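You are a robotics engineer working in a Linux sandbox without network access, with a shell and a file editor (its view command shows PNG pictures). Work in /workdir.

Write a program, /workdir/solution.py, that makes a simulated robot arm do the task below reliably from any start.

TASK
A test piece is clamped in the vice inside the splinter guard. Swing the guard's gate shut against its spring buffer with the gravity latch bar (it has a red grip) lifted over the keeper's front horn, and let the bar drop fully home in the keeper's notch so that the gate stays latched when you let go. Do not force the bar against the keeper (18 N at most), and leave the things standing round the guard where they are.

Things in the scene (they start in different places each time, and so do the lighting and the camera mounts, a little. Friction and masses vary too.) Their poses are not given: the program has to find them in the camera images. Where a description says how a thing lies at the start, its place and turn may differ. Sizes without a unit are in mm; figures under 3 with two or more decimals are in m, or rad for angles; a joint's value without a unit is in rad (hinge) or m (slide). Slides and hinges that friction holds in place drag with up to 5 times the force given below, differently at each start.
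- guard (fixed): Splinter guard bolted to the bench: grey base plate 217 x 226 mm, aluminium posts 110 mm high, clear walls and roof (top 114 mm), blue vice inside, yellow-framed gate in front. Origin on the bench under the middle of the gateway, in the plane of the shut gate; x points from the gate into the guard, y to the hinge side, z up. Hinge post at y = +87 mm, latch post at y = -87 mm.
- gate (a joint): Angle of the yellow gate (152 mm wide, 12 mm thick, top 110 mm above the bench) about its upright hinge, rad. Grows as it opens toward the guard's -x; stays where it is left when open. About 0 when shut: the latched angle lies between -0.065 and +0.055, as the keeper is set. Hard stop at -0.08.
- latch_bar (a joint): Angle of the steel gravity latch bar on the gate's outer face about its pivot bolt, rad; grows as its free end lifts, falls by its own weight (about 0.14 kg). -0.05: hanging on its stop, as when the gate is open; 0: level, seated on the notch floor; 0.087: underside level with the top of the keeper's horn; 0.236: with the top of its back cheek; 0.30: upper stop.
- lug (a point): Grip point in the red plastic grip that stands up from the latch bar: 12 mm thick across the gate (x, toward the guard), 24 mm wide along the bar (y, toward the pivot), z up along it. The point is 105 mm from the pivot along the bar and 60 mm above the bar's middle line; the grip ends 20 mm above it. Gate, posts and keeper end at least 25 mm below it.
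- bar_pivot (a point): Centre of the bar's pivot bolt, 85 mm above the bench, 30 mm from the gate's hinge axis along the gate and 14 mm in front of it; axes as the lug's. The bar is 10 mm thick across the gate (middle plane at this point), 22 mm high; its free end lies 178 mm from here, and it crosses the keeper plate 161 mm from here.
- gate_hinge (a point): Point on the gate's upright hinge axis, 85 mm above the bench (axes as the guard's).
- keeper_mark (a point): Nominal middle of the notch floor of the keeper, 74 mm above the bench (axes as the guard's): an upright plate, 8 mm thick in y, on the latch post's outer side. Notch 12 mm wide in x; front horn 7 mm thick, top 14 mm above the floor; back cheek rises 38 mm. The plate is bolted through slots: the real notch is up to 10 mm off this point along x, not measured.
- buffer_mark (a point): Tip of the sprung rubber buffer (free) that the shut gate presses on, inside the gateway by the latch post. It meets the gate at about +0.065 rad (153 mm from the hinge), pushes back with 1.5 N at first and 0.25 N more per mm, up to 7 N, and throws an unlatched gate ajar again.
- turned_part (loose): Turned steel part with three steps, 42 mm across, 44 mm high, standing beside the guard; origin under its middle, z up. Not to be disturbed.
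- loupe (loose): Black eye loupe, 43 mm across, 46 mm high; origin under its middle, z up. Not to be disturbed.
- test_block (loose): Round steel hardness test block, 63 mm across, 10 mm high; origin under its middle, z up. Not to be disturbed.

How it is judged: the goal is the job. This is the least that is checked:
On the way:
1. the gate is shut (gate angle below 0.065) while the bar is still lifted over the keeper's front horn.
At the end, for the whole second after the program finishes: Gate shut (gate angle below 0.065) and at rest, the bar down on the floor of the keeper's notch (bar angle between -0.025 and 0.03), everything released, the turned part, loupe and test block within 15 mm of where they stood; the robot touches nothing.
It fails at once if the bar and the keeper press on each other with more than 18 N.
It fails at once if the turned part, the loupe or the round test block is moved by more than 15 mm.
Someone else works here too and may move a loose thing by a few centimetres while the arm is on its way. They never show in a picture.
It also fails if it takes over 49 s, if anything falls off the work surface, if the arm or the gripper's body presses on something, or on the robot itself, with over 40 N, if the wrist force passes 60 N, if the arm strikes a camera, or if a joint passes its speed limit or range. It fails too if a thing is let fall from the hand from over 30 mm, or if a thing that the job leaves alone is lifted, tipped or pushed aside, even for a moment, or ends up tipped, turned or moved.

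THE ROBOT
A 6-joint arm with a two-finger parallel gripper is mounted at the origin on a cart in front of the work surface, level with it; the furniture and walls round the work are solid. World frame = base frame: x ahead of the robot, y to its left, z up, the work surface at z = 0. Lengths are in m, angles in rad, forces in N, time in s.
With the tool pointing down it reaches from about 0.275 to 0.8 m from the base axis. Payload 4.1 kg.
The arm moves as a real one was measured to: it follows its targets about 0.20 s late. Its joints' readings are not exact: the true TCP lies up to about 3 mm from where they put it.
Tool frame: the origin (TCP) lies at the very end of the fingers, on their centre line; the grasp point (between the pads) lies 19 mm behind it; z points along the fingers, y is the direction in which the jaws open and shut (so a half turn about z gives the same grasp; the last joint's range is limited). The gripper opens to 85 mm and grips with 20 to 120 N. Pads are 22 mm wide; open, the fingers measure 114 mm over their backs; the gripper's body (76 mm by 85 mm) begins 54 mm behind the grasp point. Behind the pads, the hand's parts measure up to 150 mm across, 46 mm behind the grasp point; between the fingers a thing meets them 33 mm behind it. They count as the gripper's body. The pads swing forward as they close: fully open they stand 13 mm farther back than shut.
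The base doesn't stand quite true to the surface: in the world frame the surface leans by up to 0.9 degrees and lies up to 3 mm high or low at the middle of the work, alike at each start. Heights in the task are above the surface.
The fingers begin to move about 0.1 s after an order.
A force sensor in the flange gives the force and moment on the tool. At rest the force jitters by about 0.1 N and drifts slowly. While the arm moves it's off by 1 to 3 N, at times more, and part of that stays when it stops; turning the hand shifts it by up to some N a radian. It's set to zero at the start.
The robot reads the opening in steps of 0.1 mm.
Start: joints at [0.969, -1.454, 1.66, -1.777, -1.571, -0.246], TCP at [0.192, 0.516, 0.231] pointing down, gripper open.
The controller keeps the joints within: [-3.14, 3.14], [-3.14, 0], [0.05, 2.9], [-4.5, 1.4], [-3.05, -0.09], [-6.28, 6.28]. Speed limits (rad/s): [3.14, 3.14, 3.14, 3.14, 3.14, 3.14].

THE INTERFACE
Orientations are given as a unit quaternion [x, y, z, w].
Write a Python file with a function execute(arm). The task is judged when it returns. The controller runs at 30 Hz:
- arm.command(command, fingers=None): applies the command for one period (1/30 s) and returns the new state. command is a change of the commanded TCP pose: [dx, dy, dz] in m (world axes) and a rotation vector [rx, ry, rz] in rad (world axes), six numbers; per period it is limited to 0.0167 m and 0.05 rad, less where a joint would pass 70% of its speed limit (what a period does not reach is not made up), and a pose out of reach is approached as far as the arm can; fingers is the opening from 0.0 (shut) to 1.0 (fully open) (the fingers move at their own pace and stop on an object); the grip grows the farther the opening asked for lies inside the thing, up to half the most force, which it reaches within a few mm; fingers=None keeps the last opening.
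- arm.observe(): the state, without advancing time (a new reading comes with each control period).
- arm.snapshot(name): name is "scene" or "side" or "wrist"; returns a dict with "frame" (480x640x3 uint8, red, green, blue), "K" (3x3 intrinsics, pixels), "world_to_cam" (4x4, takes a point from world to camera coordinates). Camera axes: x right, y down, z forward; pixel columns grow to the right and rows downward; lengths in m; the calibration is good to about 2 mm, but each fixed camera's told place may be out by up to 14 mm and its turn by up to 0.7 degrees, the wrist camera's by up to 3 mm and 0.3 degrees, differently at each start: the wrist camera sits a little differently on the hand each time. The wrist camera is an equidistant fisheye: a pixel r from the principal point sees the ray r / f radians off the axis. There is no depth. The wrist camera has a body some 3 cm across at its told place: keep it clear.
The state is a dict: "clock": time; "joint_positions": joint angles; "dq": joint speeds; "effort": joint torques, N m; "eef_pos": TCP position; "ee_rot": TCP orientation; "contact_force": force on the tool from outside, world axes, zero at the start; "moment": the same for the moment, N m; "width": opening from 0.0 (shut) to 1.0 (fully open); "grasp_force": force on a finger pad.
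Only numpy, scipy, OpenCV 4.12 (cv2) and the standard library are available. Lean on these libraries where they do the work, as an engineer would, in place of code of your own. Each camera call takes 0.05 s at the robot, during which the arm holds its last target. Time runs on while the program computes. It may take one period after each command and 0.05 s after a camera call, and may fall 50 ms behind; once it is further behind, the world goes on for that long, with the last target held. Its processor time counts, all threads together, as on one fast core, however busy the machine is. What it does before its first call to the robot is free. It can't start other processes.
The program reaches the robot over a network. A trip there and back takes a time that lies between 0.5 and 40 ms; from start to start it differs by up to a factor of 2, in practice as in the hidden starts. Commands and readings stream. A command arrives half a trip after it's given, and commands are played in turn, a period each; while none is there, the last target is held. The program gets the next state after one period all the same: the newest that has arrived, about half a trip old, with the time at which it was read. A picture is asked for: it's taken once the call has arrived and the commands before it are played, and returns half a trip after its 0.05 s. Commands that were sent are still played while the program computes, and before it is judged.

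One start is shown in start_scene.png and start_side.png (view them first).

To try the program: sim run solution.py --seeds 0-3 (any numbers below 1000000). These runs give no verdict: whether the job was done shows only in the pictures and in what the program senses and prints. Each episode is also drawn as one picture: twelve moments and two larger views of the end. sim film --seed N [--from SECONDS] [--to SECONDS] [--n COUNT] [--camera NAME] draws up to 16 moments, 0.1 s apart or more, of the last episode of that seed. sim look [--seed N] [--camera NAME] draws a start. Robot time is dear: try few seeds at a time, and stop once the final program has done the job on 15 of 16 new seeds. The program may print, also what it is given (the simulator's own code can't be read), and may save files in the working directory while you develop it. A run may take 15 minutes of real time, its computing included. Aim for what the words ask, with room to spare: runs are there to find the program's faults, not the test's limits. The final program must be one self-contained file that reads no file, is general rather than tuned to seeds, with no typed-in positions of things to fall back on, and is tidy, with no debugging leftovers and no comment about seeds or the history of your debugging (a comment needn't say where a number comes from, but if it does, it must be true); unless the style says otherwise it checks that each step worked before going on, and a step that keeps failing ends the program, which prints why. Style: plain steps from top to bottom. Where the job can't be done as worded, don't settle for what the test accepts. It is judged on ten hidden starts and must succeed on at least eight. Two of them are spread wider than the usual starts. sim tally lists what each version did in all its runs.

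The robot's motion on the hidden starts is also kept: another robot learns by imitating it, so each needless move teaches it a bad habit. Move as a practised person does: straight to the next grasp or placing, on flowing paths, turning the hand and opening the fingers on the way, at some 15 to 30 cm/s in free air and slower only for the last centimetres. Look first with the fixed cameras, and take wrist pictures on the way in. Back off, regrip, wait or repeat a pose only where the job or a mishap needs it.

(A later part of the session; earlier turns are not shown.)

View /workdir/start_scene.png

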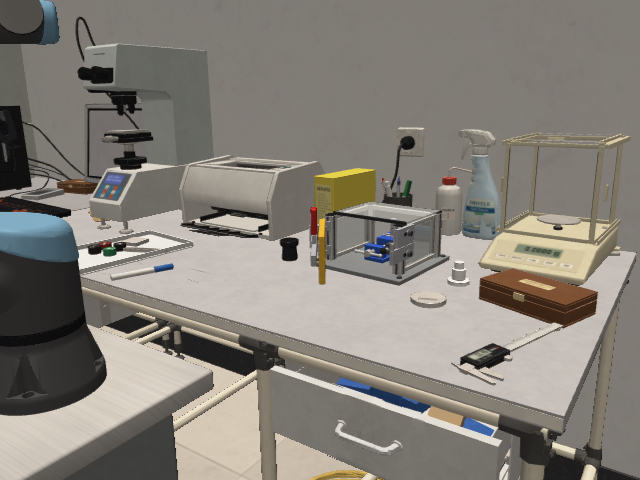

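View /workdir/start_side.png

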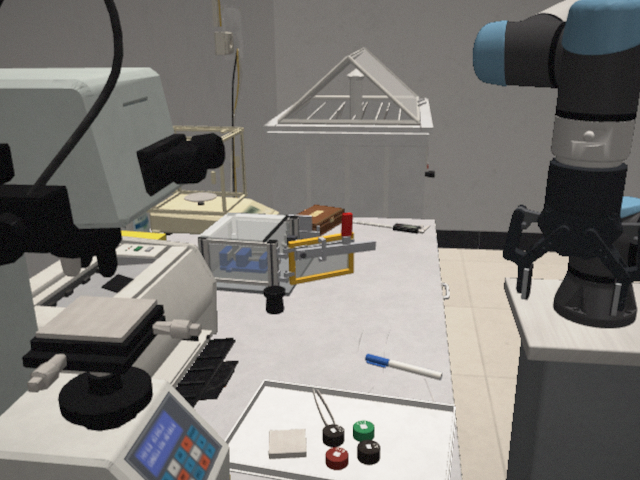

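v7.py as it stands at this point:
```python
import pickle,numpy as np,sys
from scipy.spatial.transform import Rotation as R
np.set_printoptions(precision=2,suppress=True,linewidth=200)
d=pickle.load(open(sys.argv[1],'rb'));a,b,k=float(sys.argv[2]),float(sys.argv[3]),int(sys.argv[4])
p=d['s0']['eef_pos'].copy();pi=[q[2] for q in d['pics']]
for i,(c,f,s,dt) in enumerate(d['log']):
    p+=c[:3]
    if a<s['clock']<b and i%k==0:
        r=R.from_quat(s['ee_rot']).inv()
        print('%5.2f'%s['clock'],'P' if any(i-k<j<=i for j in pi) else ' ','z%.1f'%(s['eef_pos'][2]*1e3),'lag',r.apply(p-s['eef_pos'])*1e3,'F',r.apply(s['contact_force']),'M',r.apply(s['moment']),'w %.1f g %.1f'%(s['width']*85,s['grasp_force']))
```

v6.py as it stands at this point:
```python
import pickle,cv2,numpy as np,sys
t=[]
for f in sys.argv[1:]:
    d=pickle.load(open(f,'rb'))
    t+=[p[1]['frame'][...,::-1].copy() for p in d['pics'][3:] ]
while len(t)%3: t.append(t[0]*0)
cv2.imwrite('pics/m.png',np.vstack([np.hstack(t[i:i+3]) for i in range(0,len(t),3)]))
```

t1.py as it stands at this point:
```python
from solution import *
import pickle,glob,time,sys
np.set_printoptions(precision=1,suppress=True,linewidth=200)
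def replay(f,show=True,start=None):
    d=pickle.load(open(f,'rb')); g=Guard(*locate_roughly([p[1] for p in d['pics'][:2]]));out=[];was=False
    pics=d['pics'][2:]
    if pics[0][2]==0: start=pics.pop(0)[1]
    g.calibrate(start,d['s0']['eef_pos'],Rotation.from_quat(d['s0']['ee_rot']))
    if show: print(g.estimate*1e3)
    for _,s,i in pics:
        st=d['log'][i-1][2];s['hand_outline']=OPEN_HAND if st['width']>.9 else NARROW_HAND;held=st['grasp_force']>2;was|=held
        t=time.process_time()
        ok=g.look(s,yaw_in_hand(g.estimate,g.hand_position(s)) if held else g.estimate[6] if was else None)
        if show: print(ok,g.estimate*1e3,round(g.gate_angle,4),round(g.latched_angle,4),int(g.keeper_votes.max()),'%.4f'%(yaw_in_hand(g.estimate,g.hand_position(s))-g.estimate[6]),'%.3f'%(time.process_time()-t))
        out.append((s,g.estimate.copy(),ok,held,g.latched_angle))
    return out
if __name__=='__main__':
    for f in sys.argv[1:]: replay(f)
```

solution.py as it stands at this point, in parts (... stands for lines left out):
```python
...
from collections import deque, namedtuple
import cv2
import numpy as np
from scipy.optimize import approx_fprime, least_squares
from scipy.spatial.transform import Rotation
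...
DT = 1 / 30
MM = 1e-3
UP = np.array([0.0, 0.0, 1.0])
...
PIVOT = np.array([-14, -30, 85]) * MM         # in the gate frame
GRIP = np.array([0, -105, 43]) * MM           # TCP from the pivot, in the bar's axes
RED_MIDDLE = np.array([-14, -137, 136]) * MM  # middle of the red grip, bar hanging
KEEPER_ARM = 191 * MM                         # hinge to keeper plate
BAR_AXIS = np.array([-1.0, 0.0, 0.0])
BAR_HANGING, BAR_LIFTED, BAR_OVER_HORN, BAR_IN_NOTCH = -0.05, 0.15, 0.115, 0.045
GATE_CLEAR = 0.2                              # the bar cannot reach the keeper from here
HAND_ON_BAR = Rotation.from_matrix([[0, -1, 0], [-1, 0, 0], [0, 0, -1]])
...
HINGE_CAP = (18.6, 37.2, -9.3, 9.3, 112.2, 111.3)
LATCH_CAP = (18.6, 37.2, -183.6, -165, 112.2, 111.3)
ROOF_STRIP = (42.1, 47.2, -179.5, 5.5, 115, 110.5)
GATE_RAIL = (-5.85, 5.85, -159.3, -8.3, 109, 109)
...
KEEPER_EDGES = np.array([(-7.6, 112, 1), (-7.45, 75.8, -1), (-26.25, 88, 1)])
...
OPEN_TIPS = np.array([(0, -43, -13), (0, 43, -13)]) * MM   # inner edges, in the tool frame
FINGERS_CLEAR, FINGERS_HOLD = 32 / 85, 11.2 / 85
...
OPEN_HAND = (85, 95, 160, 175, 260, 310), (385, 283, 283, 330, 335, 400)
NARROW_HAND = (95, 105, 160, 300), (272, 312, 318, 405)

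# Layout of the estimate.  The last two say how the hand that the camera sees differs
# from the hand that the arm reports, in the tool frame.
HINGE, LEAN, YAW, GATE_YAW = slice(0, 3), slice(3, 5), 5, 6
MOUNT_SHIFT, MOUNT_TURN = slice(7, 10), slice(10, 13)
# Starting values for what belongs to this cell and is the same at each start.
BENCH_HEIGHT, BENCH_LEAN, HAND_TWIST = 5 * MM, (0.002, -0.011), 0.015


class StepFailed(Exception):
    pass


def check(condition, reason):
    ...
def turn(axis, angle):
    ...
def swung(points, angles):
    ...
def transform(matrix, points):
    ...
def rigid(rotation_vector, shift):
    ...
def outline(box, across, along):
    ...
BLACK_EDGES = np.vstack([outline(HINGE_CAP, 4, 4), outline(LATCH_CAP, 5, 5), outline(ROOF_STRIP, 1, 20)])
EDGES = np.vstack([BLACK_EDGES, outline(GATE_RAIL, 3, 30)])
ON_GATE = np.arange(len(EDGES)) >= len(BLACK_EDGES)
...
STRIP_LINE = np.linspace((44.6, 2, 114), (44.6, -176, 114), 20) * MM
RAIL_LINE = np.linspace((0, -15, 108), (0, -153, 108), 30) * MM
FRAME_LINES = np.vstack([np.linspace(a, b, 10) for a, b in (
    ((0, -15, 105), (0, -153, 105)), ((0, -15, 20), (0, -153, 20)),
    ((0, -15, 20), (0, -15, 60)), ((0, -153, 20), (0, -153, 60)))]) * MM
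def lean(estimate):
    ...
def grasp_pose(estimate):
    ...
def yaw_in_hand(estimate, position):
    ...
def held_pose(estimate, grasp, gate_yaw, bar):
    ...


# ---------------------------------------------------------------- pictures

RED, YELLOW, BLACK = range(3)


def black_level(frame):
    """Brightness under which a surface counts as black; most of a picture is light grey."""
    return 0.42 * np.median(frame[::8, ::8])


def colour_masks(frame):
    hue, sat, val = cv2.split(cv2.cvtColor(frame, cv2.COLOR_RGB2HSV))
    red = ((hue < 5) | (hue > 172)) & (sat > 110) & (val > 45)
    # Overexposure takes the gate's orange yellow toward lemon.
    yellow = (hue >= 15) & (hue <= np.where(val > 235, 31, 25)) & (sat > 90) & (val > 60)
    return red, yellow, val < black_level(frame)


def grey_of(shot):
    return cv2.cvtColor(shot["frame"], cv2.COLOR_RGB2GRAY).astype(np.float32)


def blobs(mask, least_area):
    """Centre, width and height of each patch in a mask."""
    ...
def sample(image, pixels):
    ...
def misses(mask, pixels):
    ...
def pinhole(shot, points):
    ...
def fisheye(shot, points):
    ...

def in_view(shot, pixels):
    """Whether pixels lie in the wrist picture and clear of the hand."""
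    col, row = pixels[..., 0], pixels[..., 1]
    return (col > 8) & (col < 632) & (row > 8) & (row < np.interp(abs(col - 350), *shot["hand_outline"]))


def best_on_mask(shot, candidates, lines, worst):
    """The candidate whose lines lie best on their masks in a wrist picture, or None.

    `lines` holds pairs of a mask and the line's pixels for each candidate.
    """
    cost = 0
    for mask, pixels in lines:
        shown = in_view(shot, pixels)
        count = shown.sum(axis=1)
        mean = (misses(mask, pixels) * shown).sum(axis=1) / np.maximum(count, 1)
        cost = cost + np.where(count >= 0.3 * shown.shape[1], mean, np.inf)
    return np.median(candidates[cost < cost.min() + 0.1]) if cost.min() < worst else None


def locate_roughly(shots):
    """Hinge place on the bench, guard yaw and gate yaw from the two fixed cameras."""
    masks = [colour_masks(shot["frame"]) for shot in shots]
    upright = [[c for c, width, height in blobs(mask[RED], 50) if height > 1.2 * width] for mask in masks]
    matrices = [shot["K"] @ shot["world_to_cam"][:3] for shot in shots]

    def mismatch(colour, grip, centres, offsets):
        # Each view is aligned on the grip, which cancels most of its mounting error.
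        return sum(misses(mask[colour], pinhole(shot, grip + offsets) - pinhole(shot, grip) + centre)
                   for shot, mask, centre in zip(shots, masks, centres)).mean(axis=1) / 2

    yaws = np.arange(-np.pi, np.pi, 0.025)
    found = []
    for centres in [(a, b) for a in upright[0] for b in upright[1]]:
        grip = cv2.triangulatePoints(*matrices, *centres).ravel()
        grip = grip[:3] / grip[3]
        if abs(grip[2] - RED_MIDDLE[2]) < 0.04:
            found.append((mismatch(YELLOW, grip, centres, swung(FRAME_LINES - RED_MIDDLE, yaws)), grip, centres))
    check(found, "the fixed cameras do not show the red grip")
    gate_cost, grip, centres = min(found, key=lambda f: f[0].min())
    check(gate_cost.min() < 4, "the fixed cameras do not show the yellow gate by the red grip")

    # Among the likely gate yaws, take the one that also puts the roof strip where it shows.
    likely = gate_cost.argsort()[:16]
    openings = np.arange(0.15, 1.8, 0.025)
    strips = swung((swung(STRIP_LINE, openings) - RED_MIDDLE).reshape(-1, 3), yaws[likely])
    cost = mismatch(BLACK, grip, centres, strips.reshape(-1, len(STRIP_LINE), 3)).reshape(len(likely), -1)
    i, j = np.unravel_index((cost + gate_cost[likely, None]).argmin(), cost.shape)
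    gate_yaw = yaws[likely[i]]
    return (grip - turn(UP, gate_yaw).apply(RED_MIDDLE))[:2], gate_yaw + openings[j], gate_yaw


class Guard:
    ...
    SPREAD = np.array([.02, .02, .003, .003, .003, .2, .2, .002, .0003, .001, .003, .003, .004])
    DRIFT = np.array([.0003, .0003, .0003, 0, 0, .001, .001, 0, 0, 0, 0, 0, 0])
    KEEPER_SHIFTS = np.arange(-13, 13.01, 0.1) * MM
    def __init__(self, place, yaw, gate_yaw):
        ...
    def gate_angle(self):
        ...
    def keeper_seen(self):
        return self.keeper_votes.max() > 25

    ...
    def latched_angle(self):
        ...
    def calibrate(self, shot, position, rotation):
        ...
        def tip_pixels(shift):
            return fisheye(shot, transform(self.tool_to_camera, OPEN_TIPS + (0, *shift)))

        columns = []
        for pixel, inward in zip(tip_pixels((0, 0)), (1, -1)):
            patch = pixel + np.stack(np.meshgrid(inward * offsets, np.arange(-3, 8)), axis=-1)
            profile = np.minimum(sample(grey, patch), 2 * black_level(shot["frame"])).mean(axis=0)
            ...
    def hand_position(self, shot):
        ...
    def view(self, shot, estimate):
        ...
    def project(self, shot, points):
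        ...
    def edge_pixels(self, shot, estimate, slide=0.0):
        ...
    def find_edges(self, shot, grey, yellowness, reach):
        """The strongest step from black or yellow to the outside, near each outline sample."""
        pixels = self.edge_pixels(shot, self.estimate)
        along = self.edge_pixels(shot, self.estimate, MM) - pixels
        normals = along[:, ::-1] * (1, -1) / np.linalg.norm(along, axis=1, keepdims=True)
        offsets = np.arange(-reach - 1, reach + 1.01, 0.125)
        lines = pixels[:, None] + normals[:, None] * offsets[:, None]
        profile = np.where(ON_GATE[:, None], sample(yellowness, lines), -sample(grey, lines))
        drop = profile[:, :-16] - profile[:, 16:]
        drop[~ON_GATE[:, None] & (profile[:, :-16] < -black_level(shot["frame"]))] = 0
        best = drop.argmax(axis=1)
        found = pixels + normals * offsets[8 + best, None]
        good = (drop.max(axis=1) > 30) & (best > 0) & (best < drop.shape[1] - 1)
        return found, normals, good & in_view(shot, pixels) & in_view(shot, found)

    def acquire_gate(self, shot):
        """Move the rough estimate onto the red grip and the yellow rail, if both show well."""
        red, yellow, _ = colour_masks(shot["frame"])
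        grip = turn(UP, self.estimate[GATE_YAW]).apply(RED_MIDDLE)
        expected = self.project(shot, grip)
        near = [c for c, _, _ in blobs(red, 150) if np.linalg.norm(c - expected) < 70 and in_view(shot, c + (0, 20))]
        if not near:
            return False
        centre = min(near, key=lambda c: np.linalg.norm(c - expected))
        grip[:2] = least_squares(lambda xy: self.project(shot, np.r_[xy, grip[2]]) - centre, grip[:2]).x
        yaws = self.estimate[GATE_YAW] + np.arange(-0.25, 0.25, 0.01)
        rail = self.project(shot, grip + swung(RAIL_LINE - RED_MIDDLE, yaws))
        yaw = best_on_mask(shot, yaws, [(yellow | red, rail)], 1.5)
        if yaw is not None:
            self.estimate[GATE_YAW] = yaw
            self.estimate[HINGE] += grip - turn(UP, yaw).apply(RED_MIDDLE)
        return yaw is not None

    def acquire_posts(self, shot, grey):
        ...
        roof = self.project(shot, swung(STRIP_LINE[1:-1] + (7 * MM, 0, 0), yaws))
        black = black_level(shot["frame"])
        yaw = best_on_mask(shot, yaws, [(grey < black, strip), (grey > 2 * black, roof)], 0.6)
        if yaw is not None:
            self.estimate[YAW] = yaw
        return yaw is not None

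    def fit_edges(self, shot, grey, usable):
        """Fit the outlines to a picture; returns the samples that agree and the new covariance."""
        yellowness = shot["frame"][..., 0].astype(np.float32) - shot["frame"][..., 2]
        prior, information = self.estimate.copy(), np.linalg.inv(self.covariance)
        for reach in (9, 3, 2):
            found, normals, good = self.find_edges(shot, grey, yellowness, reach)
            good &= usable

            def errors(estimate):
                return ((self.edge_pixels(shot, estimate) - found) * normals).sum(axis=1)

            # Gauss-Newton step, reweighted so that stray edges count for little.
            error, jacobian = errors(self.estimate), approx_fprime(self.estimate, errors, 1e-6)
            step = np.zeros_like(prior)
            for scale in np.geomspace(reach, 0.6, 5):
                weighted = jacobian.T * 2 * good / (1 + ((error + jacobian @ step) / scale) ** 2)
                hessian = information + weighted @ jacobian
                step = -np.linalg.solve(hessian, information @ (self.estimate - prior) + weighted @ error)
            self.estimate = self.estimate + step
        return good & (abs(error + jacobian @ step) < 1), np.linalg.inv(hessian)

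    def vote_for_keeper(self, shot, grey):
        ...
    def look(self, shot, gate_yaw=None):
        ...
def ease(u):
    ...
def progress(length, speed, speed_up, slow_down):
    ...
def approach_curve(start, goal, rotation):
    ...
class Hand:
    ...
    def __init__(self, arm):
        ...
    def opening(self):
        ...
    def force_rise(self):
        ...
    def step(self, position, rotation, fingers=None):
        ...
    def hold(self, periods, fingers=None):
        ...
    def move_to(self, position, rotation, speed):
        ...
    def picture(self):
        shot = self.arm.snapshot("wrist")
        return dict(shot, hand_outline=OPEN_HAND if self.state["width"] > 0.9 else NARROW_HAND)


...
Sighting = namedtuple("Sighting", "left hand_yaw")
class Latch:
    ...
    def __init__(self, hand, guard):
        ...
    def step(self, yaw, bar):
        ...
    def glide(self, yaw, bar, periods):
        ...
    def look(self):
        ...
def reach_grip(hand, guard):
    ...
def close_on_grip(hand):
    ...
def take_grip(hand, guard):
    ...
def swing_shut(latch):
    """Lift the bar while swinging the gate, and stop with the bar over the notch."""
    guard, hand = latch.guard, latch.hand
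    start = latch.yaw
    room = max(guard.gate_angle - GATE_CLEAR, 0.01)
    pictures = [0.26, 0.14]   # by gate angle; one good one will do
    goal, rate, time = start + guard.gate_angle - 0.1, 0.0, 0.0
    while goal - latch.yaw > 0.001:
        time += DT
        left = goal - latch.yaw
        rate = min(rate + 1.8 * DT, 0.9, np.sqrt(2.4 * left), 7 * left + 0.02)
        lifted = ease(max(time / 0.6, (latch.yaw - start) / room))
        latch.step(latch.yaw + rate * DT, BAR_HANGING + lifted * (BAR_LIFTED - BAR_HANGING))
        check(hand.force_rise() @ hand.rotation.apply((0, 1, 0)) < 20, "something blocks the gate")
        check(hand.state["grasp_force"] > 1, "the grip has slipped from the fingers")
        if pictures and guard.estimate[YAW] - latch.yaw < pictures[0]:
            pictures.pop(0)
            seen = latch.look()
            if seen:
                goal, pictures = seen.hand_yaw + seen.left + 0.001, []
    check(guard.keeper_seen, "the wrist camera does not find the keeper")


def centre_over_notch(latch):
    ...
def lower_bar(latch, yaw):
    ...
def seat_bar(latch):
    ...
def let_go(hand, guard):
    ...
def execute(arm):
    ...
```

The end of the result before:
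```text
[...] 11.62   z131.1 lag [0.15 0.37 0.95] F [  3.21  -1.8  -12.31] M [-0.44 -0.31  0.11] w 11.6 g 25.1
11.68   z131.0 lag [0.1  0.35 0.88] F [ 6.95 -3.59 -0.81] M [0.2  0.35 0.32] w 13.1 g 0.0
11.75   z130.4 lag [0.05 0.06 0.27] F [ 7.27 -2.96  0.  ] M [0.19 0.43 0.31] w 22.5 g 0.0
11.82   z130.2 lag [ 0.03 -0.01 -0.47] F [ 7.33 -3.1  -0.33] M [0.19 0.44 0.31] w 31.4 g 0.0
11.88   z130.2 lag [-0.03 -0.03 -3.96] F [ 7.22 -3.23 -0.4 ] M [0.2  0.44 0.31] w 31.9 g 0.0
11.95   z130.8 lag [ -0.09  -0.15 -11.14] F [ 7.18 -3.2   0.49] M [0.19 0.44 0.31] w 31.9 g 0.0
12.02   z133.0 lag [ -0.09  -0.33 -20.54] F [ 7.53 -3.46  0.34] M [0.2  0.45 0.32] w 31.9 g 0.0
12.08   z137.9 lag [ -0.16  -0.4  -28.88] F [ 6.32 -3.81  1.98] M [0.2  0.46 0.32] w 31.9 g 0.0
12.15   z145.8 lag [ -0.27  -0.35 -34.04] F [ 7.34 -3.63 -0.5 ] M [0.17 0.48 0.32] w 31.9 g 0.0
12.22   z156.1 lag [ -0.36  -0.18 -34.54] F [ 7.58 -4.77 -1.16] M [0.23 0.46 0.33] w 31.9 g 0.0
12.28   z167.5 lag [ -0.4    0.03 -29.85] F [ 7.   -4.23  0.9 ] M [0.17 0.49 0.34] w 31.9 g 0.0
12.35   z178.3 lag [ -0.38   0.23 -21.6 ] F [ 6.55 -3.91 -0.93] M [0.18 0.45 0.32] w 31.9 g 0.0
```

```bash
cd /workdir; python3 - <<'E'
s=open('solution.py').read()
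s=s.replace("# Starting values for what belongs to this cell and is the same at each start.\n","# Starting values, the same at each start: the bench's height and lean as this arm\n# reads them, and the twist of its hand about the tool axis.\n")
open('solution.py','w').write(s)
E
cat > t2.py <<'E'
from solution import *
import pickle,glob,copy
rng=np.random.default_rng(0)
for f in sorted(glob.glob('data/r_*')):
    d=pickle.load(open(f,'rb'));res=[]
    for k in range(13):
        gain=1 if k==0 else rng.choice([.6,.75,1.15,1.25])*rng.uniform(.95,1.05,3)
        P=[dict(p[1],frame=(p[1]['frame']*gain).clip(0,255).astype(np.uint8)) for p in d['pics']]
        try: pl,y,gy=locate_roughly(P[:2])
        except StepFailed as e: print(f,gain,e);continue
        if k: pl=pl+rng.uniform(-.012,.012,2);y+=rng.uniform(-.08,.08);gy+=rng.uniform(-.08,.08)
        g=Guard(pl,y,gy);g.calibrate(P[2],d['s0']['eef_pos'],Rotation.from_quat(d['s0']['ee_rot']));oks=[];out=[]
        for s,(_,_,i) in zip(P[3:-1],d['pics'][3:-1]):
            st=d['log'][i-1][2];s['hand_outline']=OPEN_HAND if st['width']>.9 else NARROW_HAND;held=st['grasp_force']>2
            if held and not out: out=list(grasp_pose(g.estimate)[0])
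            oks.append(sum(g.look(s,yaw_in_hand(g.estimate,g.hand_position(s)) if held else None)))
        r=np.r_[out,(g.gate_angle-g.latched_angle)*.191]*1e3;res.append(r)
        if min(oks)<2 or abs(r-res[0])[:3].max()>1.5 or abs(r-res[0])[3]>.3: print('  ',np.round(gain,2),oks,np.round(r-res[0],2))
    print(f,np.abs(np.array(res)-res[0]).max(0).round(2))
E
OMP_NUM_THREADS=1 python3 t2.py
cat solution.py logwrap.py > devh.py; cat >> devh.py <<'E'
_c=centre_over_notch;_n=[0]
def centre_over_notch(latch):
    _n[0]+=1
    return _c(latch)-(0.03 if _n[0]==1 else 0)
E
sim run devh.py --seeds 1; python3 v7.py data/r_540996.pkl 6.2 8.5 2 | cut -c1-100
```

```text
data/r_372096.pkl [0.2  0.25 0.34 0.08]
   [0.75 0.78 0.72] [0, 0, 0, 0, 0] [12.89  7.66  1.26 55.79]
   [0.72 0.73 0.76] [0, 0, 0, 0, 0] [-0.13 16.    1.17 85.21]
   [0.77 0.76 0.78] [np.int64(1), np.int64(2), np.int64(2), np.int64(2), np.int64(2)] [-0.03 -0.05  0.16 -0.01]
   [0.72 0.74 0.78] [0, 0, 0, 0, 0] [-1.35 11.78  1.28 64.23]
   [0.59 0.62 0.62] [0, 0, 0, 0, 0] [-0.63  4.51  1.17 97.65]
   [0.73 0.78 0.77] [0, 0, 0, 0, 0] [11.97 15.65  1.26 82.32]
data/r_414709.pkl [12.89 16.    1.28 97.65]
data/r_419868.pkl [0.21 0.26 0.23 0.09]
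data/r_498267.pkl [0.08 0.07 0.22 0.08]
data/r_523036.pkl [0.27 0.37 0.24 0.11]
data/r_540996.pkl [0.09 0.07 0.14 0.08]
seed 1: ran (12.5 s)
  peaks (forces smoothed over 0.04 s; joint_speed as a share of its limit): {'wrist_N': 18.57, 'joint_speed': 0.6}
  printed:
    1 1 [ 619.3   42.7    4.5    2.1  -10.9 -184.2 -764.6    0.    -0.8   -0.8   -0.2    0.1   15. ] gate 0.5804 latched 0.0157 votes 80/6 
    1 1 [ 618.9   42.9    5.4    2.4   -9.9 -185.2 -764.3   -0.2   -0.8   -0.9   -1.1    0.5   15.4] gate 0.5791 latched 0.0147 votes 160/9 
    1 1 [ 618.8   42.9    5.4    3.   -10.2 -183.8 -564.6   -0.2   -0.8   -0.9   -1.    -0.1   15.5] gate 0.3808 latched 0.0141 votes 251/15 hand-gate 0.0010
    1 1 [ 618.8   43.     5.3    3.4  -10.2 -182.7 -199.2   -0.2   -0.8   -0.9   -0.8   -0.3   15.6] gate 0.0164 latched 0.0141 votes 251/15 hand-gate 0.0002
    lowered False bar 0.0744 t 6.74
    1 1 [ 618.8   42.9    5.3    3.4  -10.2 -182.5 -223.3   -0.2   -0.8   -0.9   -0.9   -0.3   15.6] gate 0.0408 latched 0.0141 votes 251/15 hand-gate -0.0002
    1 1 [ 618.8   42.9    5.4    3.4  -10.2 -182.4 -203.1   -0.2   -0.8   -0.9   -0.9   -0.2   15.5] gate 0.0207 latched 0.0141 votes 251/15 hand-gate 0.0003
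    lowered True bar -0.0037 t 10.34
    1 1 [ 618.8   42.9    5.5    3.3  -10.1 -182.3 -201.9   -0.2   -0.8   -0.8   -0.9   -0.4   15.7] gate 0.0196 latched 0.0141 votes 251/15 hand-gate 0.0193
    Gate latched at +0.020 rad.
    data/r_540996.pkl max cpu [0.052 0.064 0.068 0.084]
seed 1 drawn, picture: /workdir/pics/film_22_1.png
1 run
 6.21   z145.3 lag [-0.4   2.82  1.08] F [-5.33 13.98 -5.37] M [-0.74  0.44  0.22] w 11.6 g 23.9
 6.28   z145.0 lag [-0.29  2.41  1.28] F [-5.05 14.27 -5.35] M [-0.84  0.53  0.2 ] w 11.6 g 23.8
 6.34   z144.7 lag [-0.11  1.62  1.48] F [-4.96 14.46 -4.45] M [-0.78  0.57  0.2 ] w 11.6 g 23.8
 6.41   z144.3 lag [0.02 0.98 1.58] F [-5.03 13.66 -5.23] M [-0.74  0.59  0.21] w 11.6 g 23.8
 6.47   z143.9 lag [0.09 0.58 1.68] F [-4.87 12.97 -4.43] M [-0.71  0.59  0.2 ] w 11.6 g 23.8
 6.54   z143.5 lag [0.12 0.33 1.7 ] F [-5.04 13.35 -4.81] M [-0.73  0.6   0.17] w 11.6 g 23.8
 6.61   z143.0 lag [0.13 0.22 1.72] F [-4.98 13.22 -4.55] M [-0.71  0.6   0.17] w 11.6 g 23.8
 6.67   z142.6 lag [0.14 0.16 1.74] F [-4.57 13.24 -4.96] M [-0.7   0.6   0.16] w 11.6 g 23.8
 6.74   z142.2 lag [0.23 0.17 1.87] F [ -7.3   15.84 -12.5 ] M [-1.5   0.15  0.15] w 11.6 g 24.8
 6.81   z142.1 lag [0.01 0.23 1.14] F [-11.35  17.95 -17.06] M [-2.07 -0.27  0.13] w 11.6 g 25.5
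 6.88   z142.1 lag [-0.55  0.26 -0.35] F [-12.38  18.24 -17.85] M [-2.14 -0.47  0.14] w 11.6 g 25.6
 6.94   z142.2 lag [-1.12  0.21 -1.68] F [ -9.94  15.09 -10.4 ] M [-1.22 -0.08  0.14] w 11.6 g 24.6
 7.01   z142.4 lag [-1.37  0.07 -2.14] F [-5.27 12.93 -3.82] M [-0.54  0.44  0.21] w 11.6 g 23.8
 7.08   z143.2 lag [-1.04  0.08 -1.39] F [-5.2  13.37 -5.43] M [-0.67  0.42  0.2 ] w 11.6 g 23.9
 7.14   z143.9 lag [-0.73  0.07 -0.66] F [-5.16 13.91 -4.99] M [-0.74  0.5   0.21] w 11.6 g 23.9
 7.21   z144.3 lag [-0.54  0.09 -0.2 ] F [-4.59 13.97 -4.41] M [-0.73  0.5   0.22] w 11.6 g 23.9
 7.28   z144.5 lag [-0.47  0.12  0.04] F [-4.5  13.39 -4.32] M [-0.66  0.48  0.22] w 11.6 g 23.8
 7.41 P z144.7 lag [-0.38  0.04  0.24] F [-4.66 13.46 -4.6 ] M [-0.62  0.43  0.21] w 11.6 g 23.8
 7.47   z144.8 lag [-0.3  -0.46  0.28] F [-4.92 13.65 -4.72] M [-0.65  0.42  0.22] w 11.6 g 23.9
 7.54   z144.8 lag [-0.28 -1.15  0.3 ] F [-4.68 15.23 -4.98] M [-0.99  0.43  0.28] w 11.6 g 23.9
 7.61   z144.8 lag [-0.2  -1.73  0.3 ] F [-4.85 15.58 -4.85] M [-1.08  0.42  0.32] w 11.6 g 23.9
 7.67   z144.8 lag [-0.21 -1.9   0.31] F [-4.37 15.13 -5.  ] M [-1.11  0.42  0.32] w 11.6 g 23.9
 7.74   z144.7 lag [-0.23 -1.57  0.27] F [-4.48 15.49 -6.08] M [-1.14  0.42  0.32] w 11.6 g 24.0
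 7.81   z144.8 lag [-0.29 -0.97  0.29] F [-5.08 15.77 -5.92] M [-1.18  0.43  0.31] w 11.6 g 24.0
 7.88   z144.8 lag [-0.35 -0.58  0.28] F [-5.   15.75 -5.49] M [-1.2   0.44  0.32] w 11.6 g 24.0
 7.94   z144.8 lag [-0.36 -0.35  0.27] F [-4.63 15.62 -5.82] M [-1.23  0.46  0.32] w 11.6 g 24.0
 8.07 P z144.8 lag [-0.21 -1.15  0.46] F [-4.75 16.01 -5.78] M [-1.25  0.46  0.33] w 11.6 g 24.0
 8.14   z144.8 lag [-0.06 -1.15  0.87] F [-4.91 15.74 -5.98] M [-1.25  0.44  0.35] w 11.6 g 24.0
 8.21   z144.6 lag [ 0.06 -0.84  1.22] F [-5.2  16.04 -5.48] M [-1.27  0.49  0.35] w 11.6 g 24.0
 8.28   z144.4 lag [ 0.14 -0.55  1.44] F [-4.75 16.53 -5.96] M [-1.28  0.5   0.36] w 11.6 g 24.0
 8.34   z144.1 lag [ 0.14 -0.34  1.57] F [-4.41 15.92 -5.85] M [-1.3   0.48  0.36] w 11.6 g 24.0
 8.41   z143.7 lag [ 0.17 -0.21  1.64] F [-4.76 15.93 -5.93] M [-1.28  0.52  0.37] w 11.6 g 24.0
 8.47   z143.2 lag [ 0.18 -0.17  1.65] F [-4.98 16.11 -5.38] M [-1.27  0.5   0.37] w 11.6 g 24.0
```

```bash
cd /workdir; python3 - <<'E'
s=open('solution.py').read()
def rep(a,b):
    global s
    assert a in s,a
    s=s.replace(a,b)
rep("    # Overexposure takes the gate's orange yellow toward lemon.\n    yellow = (hue >= 15) & (hue <= np.where(val > 235, 31, 25))","    yellow = (hue >= 15) & (hue <= top_yellow_hue)")
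rep("def colour_masks(frame):","def colour_masks(frame, top_yellow_hue=25):")
rep('        red, yellow, _ = colour_masks(shot["frame"])','        # The top of the rail may be overexposed, which takes its hue toward lemon.\n        red, yellow, _ = colour_masks(shot["frame"], top_yellow_hue=32)')
open('solution.py','w').write(s)
E
OMP_NUM_THREADS=1 python3 t2.py; sim run solution.py --seeds 100-107
```

```text
data/r_372096.pkl [0.2  0.25 0.34 0.08]
data/r_414709.pkl [0.07 0.15 0.12 0.05]
data/r_419868.pkl [0.21 0.22 0.23 0.09]
data/r_498267.pkl [0.08 0.07 0.22 0.08]
data/r_523036.pkl [0.27 0.37 0.24 0.11]
data/r_540996.pkl [0.11 0.08 0.19 0.1 ]
seed 100: ran (11.04 s)
  peaks (forces smoothed over 0.04 s; joint_speed as a share of its limit): {'wrist_N': 17.03, 'joint_speed': 0.58}
  printed:
    Gate latched at -0.048 rad.
seed 101: ran (11.02 s)
  peaks (forces smoothed over 0.04 s; joint_speed as a share of its limit): {'wrist_N': 9.87, 'joint_speed': 0.25}
  printed:
    Gate latched at +0.022 rad.
seed 102: ran (11.06 s)
  peaks (forces smoothed over 0.04 s; joint_speed as a share of its limit): {'wrist_N': 15.21, 'joint_speed': 0.61}
  printed:
    Gate latched at -0.019 rad.
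seed 103: ran (11.06 s)
  peaks (forces smoothed over 0.04 s; joint_speed as a share of its limit): {'wrist_N': 17.94, 'joint_speed': 0.66}
  printed:
    Gate latched at -0.036 rad.
seed 104: ran (10.71 s)
  peaks (forces smoothed over 0.04 s; joint_speed as a share of its limit): {'wrist_N': 16.49, 'joint_speed': 0.63}
  printed:
    Gate latched at +0.014 rad.
seed 105: ran (10.59 s)
  peaks (forces smoothed over 0.04 s; joint_speed as a share of its limit): {'wrist_N': 18.12, 'joint_speed': 0.61}
  printed:
    Gate latched at +0.012 rad.
seed 106: ran (7.14 s)
  peaks (forces smoothed over 0.04 s; joint_speed as a share of its limit): {'wrist_N': 12.27, 'joint_speed': 0.61}
  printed:
    Stopped: the wrist camera does not find the keeper.
seed 107: ran (10.8 s)
  peaks (forces smoothed over 0.04 s; joint_speed as a share of its limit): {'wrist_N': 15.68, 'joint_speed': 0.62}
  printed:
    Gate latched at +0.002 rad.
seed 100 drawn, picture: /workdir/pics/film_30_100.png
seed 101 drawn, picture: /workdir/pics/film_30_101.png
seed 102 drawn, picture: /workdir/pics/film_30_102.png
seed 103 drawn, picture: /workdir/pics/film_30_103.png
seed 104 drawn, picture: /workdir/pics/film_30_104.png
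seed 105 drawn, picture: /workdir/pics/film_30_105.png
seed 106 drawn, picture: /workdir/pics/film_30_106.png
seed 107 drawn, picture: /workdir/pics/film_30_107.png
8 run
```

```bash
cd /workdir; cat solution.py logwrap.py > dev.py; sim run dev.py --seeds 106; f=$(ls -t data/r_* | head -1); python3 v6.py $f
```

View /workdir/pics/m.png

```text
seed 106: ran (7.14 s)
  peaks (forces smoothed over 0.04 s; joint_speed as a share of its limit): {'wrist_N': 12.27, 'joint_speed': 0.61}
  printed:
    1 0 [  628.9     0.7     4.6     2.1   -11.   -241.6 -1036.4     0.      1.4    -1.4    -0.1    -0.     15. ] gate 0.7948 latched 0.0681 votes 0/0 
    1 0 [  628.7     1.3     6.3     1.7   -10.9  -241.6 -1035.9     0.1     1.4    -1.6     0.1     0.2    15.5] gate 0.7944 latched 0.0681 votes 0/0 
    1 0 [ 629.     1.8    5.9    1.8  -11.  -241.6 -635.7   -0.1    1.4   -1.7    0.7    1.4   17.5] gate 0.3941 latched 0.0681 votes 0/0 hand-gate 0.0038
    1 0 [ 629.5    1.9    5.8    1.9  -11.1 -241.6 -451.8    0.4    1.4   -1.7    0.5    1.4   17.4] gate 0.2102 latched 0.0681 votes 0/0 hand-gate 0.0031
    Stopped: the wrist camera does not find the keeper.
    data/r_538704.pkl max cpu [0.068  0.068  0.072  0.0959]
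seed 106 drawn, picture: /workdir/pics/film_31_106.png
1 run
```

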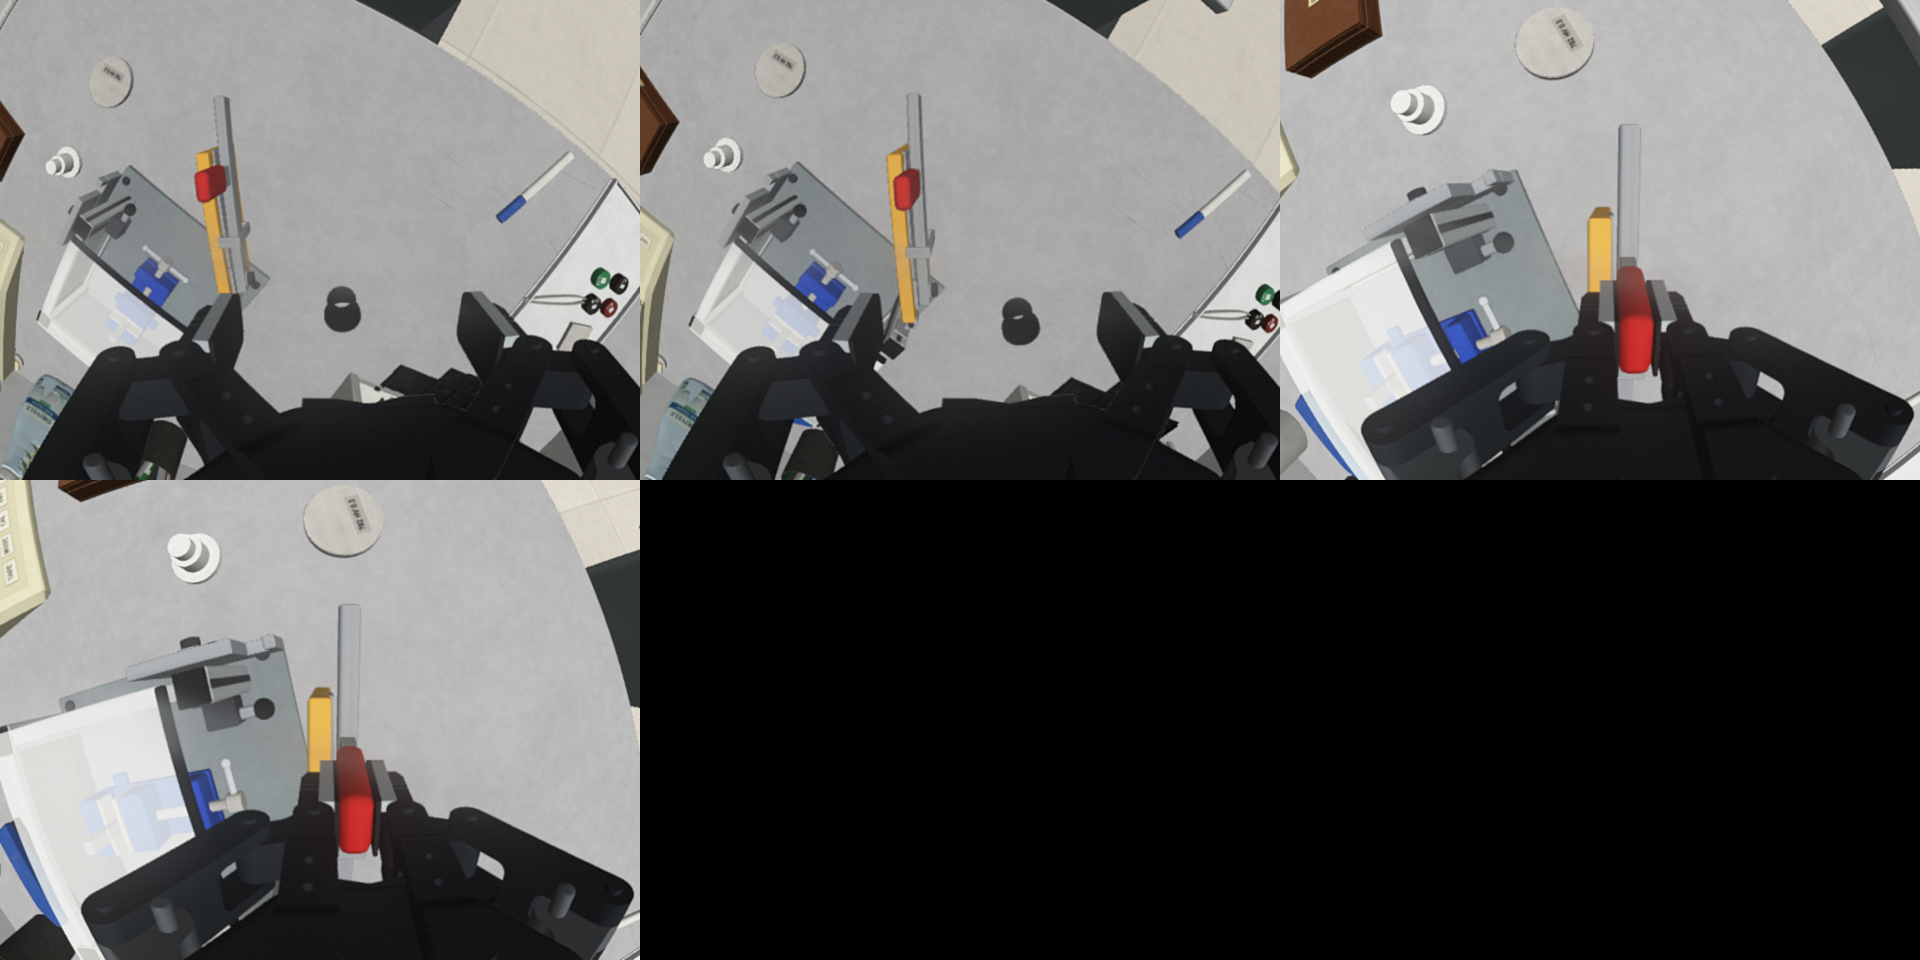

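```bash
cd /workdir; python3 - <<'E'
s=open('solution.py').read()
def rep(a,b):
    global s
    assert a in s,a
    s=s.replace(a,b)
def cut(a,b,new):
    global s
    i=s.index(a);j=s.index(b,i);s=s[:i]+new+s[j:]
cut("def black_level","def grey_of",'''def colour_masks(frame, top_yellow_hue=25):
    """Masks of red, of yellow and of thin dark lines; all stand up to a hazy lens."""
    hue, sat, val = cv2.split(cv2.cvtColor(frame, cv2.COLOR_RGB2HSV))
    red = ((hue < 5) | (hue > 172)) & (sat > 70) & (val > 45)
    yellow = (hue >= 15) & (hue <= top_yellow_hue) & (sat > 85) & (val > 60)
    black = cv2.morphologyEx(val, cv2.MORPH_BLACKHAT, np.ones((7, 7), np.uint8)) > 0.35 * val
    return red, yellow, black


''')
cut("def best_on_mask","def locate_roughly",'''def mean_in_view(shot, pixels, values):
    """Mean of each line's values over its pixels in view; NaN where too little of it shows."""
    shown = in_view(shot, pixels)
    count = shown.sum(axis=1)
    return (values * shown).sum(axis=1) / np.where(count >= 0.3 * shown.shape[1], count, np.nan)


''')
cut("        yaw = best_on_mask(shot, yaws, [(yellow","    def fit_edges",'''        cost = np.nan_to_num(mean_in_view(shot, rail, misses(yellow | red, rail)), nan=np.inf)
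        if cost.min() > 1.5:
            return False
        self.estimate[GATE_YAW] = np.median(yaws[cost < cost.min() + 0.1])
        self.estimate[HINGE] += grip - turn(UP, self.estimate[GATE_YAW]).apply(RED_MIDDLE)
        return True

    def acquire_posts(self, shot, grey):
        """Turn the rough estimate onto the black strip along the white roof, if it shows well."""
        yaws = self.estimate[YAW] + np.arange(-0.4, 0.4, 0.004)
        front, strip, roof = (self.project(shot, swung(STRIP_LINE + (x * MM, 0, 0), yaws)) for x in (-5.5, 0, 5.5))
        behind, before = (np.nan_to_num(mean_in_view(shot, strip, sample(grey, side) - sample(grey, strip)))
                          for side in (roof, front))
        best = (behind + before).argmax()
        if behind[best] < 0.33 * np.median(grey[::8, ::8]) or before[best] < 10:
            return False
        self.estimate[YAW] = yaws[best]
        return True

''')
rep('np.minimum(sample(grey, patch), 2 * black_level(shot["frame"])).mean(axis=0)','np.minimum(sample(grey, patch), np.median(grey[::8, ::8])).mean(axis=0)')
rep('''        drop[~ON_GATE[:, None] & (profile[:, :-16] < -black_level(shot["frame"]))] = 0
''','''        not_black = profile[:, :-16] < profile.max(axis=1, keepdims=True) - 30
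        drop[~ON_GATE[:, None] & not_black] = 0
''')
rep("(drop.max(axis=1) > 30)","(drop.max(axis=1) > 18)")
rep("        return self.keeper_votes.max() > 25\n",'''        """Whether one keeper setting stands out from all the others."""
        others = abs(self.KEEPER_SHIFTS - self.KEEPER_SHIFTS[self.keeper_votes.argmax()]) > 2.5 * MM
        return self.keeper_votes.max() > max(15, 2 * self.keeper_votes[others].max())
''')
rep("    pictures = [0.26, 0.14]   # by gate angle; one good one will do\n","    pictures = [0.26, 0.14] if guard.keeper_seen else [0.5, 0.38, 0.26, 0.14]   # by gate angle; one will do\n")
open('solution.py','w').write(s)
s=open('t2.py').read()
s=s.replace("for f in sorted","""Y,X=np.mgrid[:480,:640]
def haze(fr,h):
    if h is None: return fr
    a=(h[0]*np.exp(-((X-h[1])**2+(Y-h[2])**2)/2/h[3]**2))[...,None]
    f=fr.astype(np.float32);b=cv2.GaussianBlur(f,(0,0),20)*.4+.6*h[4]
    return f*(1-a)+b*a
for f in sorted""").replace("range(13)","range(21)")
s=s.replace("        P=[dict(p[1],frame=(p[1]['frame']*gain)","        H={n:(rng.uniform(.3,.6),rng.uniform(130,380),rng.uniform(170,300),rng.uniform(50,140),rng.uniform(150,200)) if k>4 and '538704' not in f else None for n in ('scene','side','wrist')}\n        if k>4: gain=rng.uniform(.8,1.1)\n        P=[dict(p[1],frame=(haze(p[1]['frame'],H[p[0]])*gain)")
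s=s.replace("        if k: pl=","        if k==0: c0=np.r_[pl,y,gy]\n        elif abs(np.r_[pl,y,gy]-c0).max()>.08 or abs(pl-c0[:2]).max()>.012: print('   coarse',np.r_[pl,y,gy]-c0)\n        if k: pl=")
s=s.replace("oks.append(sum(","oks.append(0+int(sum(").replace("if held else None)))","if held else None))))").replace("min(oks)<2 or","not g.keeper_seen or min(oks)<2 or").replace("print('  ',np.round(gain,2),","print('  ',k,g.keeper_seen,np.round(H['wrist'] or 0,1),")
open('t2.py','w').write(s)
E
OMP_NUM_THREADS=1 python3 t1.py data/r_538704.pkl;  OMP_NUM_THREADS=1 python3 t2.py; python3 - <<'E'
from t1 import *
np.set_printoptions(precision=3)
for f in sorted(glob.glob('data/p0_*')):
    d=pickle.load(open(f,'rb'));print(locate_roughly([d['scene'],d['side']]))
np.set_printoptions(precision=1)
import io,contextlib
b=io.StringIO()
with contextlib.redirect_stdout(b): replay(sorted(glob.glob('data/old/r_546981*'))[-1],True,pickle.load(open(glob.glob('data/p0_7*')[0],'rb'))['wrist'])
print('\n'.join(b.getvalue().split('\n')[:10]))
E
```

```text
[  633.      1.4     5.      2.    -11.   -241.6 -1066.6     0.      1.5    -0.8     0.      0.     15. ]
(True, np.True_) [  628.3     0.8     6.1     1.5   -10.9  -242.2 -1036.3    -0.      1.5    -0.9     0.5     0.2    15. ] 0.7942 -0.0534 34 -0.7200 0.079
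(True, np.True_) [  628.8     1.4     6.5     1.4   -10.1  -241.9 -1034.7    -0.      1.5    -1.      0.1     1.4    16.7] 0.7928 -0.0534 70 -0.4127 0.046
(True, np.True_) [ 630.     2.4    6.4    1.6  -10.2 -239.5 -638.8    0.9    1.4   -1.2    0.2    2.7   18.9] 0.3993 -0.0539 119 0.0030 0.044
(True, np.True_) [ 630.2    2.5    6.3    2.1  -10.4 -238.6 -455.2    1.1    1.4   -1.2    0.7    2.4   18.9] 0.2166 -0.0539 166 0.0026 0.047
data/r_372096.pkl 0.8582389318672381 the fixed cameras do not show the red grip
data/r_372096.pkl 1.0232292437847945 the fixed cameras do not show the red grip
data/r_372096.pkl 1.0471344075178315 the fixed cameras do not show the red grip
data/r_372096.pkl [0.2  0.14 0.3  0.11]
data/r_414709.pkl [0.08 0.18 0.24 0.15]
data/r_419868.pkl [0.27 0.16 0.27 0.09]
data/r_498267.pkl 0.9744743461714923 the fixed cameras do not show the red grip
   coarse [ 0.00280489  0.00396425 -0.15       -0.025     ]
data/r_498267.pkl 0.940212649372783 the fixed cameras do not show the red grip
data/r_498267.pkl [0.06 0.11 0.19 0.09]
data/r_523036.pkl [0.15 0.33 0.33 0.18]
data/r_538704.pkl [0.11 0.06 0.21 0.07]
data/r_540996.pkl [0.06 0.36 0.41 0.2 ]
(array([0.615, 0.038]), np.float64(-0.1665926535898017), np.float64(-0.7415926535898016))
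(array([0.614, 0.059]), np.float64(-0.5665926535898004), np.float64(-1.1165926535898003))
(array([0.569, 0.054]), np.float64(-0.291592653589801), np.float64(-0.9415926535898009))
(array([0.664, 0.012]), np.float64(-0.39159265358980055), np.float64(-1.0665926535898005))
(array([0.561, 0.029]), np.float64(-0.3415926535898004), np.float64(-1.1165926535898003))
(array([0.482, 0.093]), np.float64(0.18340734641019674), np.float64(-0.29159265358980324))
(array([0.574, 0.073]), np.float64(0.008407346410198024), np.float64(-0.6665926535898019))
(array([0.635, 0.07 ]), np.float64(-0.4665926535897995), np.float64(-1.3915926535897993))
[  635.4    70.5     5.      2.    -11.   -466.6 -1391.6     0.      0.4    -0.8     0.      0.     15. ]
(False, False) [  635.4    70.5     5.      2.    -11.   -466.6 -1391.6     0.      0.4    -0.8     0.      0.     15. ] 0.925 0.0681 0 -0.5442 0.014
(False, False) [  635.4    70.5     5.      2.    -11.   -466.6 -1391.6     0.      0.4    -0.8     0.      0.     15. ] 0.925 0.0681 0 -0.3049 0.070
(True, np.False_) [  629.9    69.2     4.8     2.    -11.   -466.6 -1376.3     0.      0.4    -0.8    -0.      0.     15. ] 0.9098 0.0681 0 -0.0957 0.073
(True, np.False_) [  630.2    69.2     4.8     2.    -11.   -466.6 -1384.2     0.      0.4    -0.8     0.      0.9    15.2] 0.9176 0.0681 0 0.0005 0.050
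(True, np.False_) [  630.2    69.2     4.5     2.    -11.1  -466.6 -1249.2    -0.1     0.4    -0.8     0.      1.1    15.2] 0.7826 0.0681 0 0.0009 0.050
(True, np.True_) [  630.3    69.4     4.7     1.9   -11.5  -431.3 -1023.9     0.1     0.4    -0.8     0.4     0.7    15.5] 0.5926 0.0173 100 0.0014 0.048
(True, np.True_) [ 630.5   69.3    4.7    2.   -11.5 -431.7 -821.1    0.2    0.4   -0.8    0.3    0.6   15.4] 0.3894 0.0173 196 0.0007 0.047
(True, np.True_) [ 630.3   69.4    4.7    2.1  -11.6 -430.9 -561.3   -0.     0.4   -0.8    0.3    0.6   15.8] 0.1304 0.0173 196 0.0001 0.043
(True, np.True_) [ 630.3   69.4    4.6    2.1  -11.7 -430.8 -558.3   -0.1    0.4   -0.8    0.4    0.5   15.8] 0.1275 0.0173 196 0.0001 0.051
```

```bash
cd /workdir; sed -i 's/(sat > 70) & (val > 45)/(sat > 52) \& (val > 45)/' solution.py; OMP_NUM_THREADS=1 python3 t2.py; python3 - <<'E'
from t1 import *
t=[]
for f in sorted(glob.glob('data/p0_*')):
    d=pickle.load(open(f,'rb'));r=[]
    for n in ('scene','side'):
        fr=d[n]['frame'];m=colour_masks(fr);im=fr[...,::-1]//2
        im[m[2]]=(255,0,0);im[m[1]]=(0,255,255);im[m[0]]=(0,0,255);r.append(im[170:310,210:430])
    t.append(np.vstack(r))
cv2.imwrite('pics/m.png',cv2.resize(np.vstack([np.hstack(t[:4]),np.hstack(t[4:])]),None,fx=2,fy=2,interpolation=0))
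E
```

View /workdir/pics/m.png

```text
data/r_372096.pkl [0.21 0.11 0.4  0.11]
data/r_414709.pkl [0.08 0.26 0.14 0.08]
data/r_419868.pkl [0.2  0.24 0.42 0.09]
data/r_498267.pkl [0.07 0.13 0.25 0.09]
data/r_523036.pkl [0.23 0.38 0.35 0.14]
data/r_538704.pkl [0.19 0.05 0.38 0.1 ]
data/r_540996.pkl [0.2  0.34 0.44 0.11]
```

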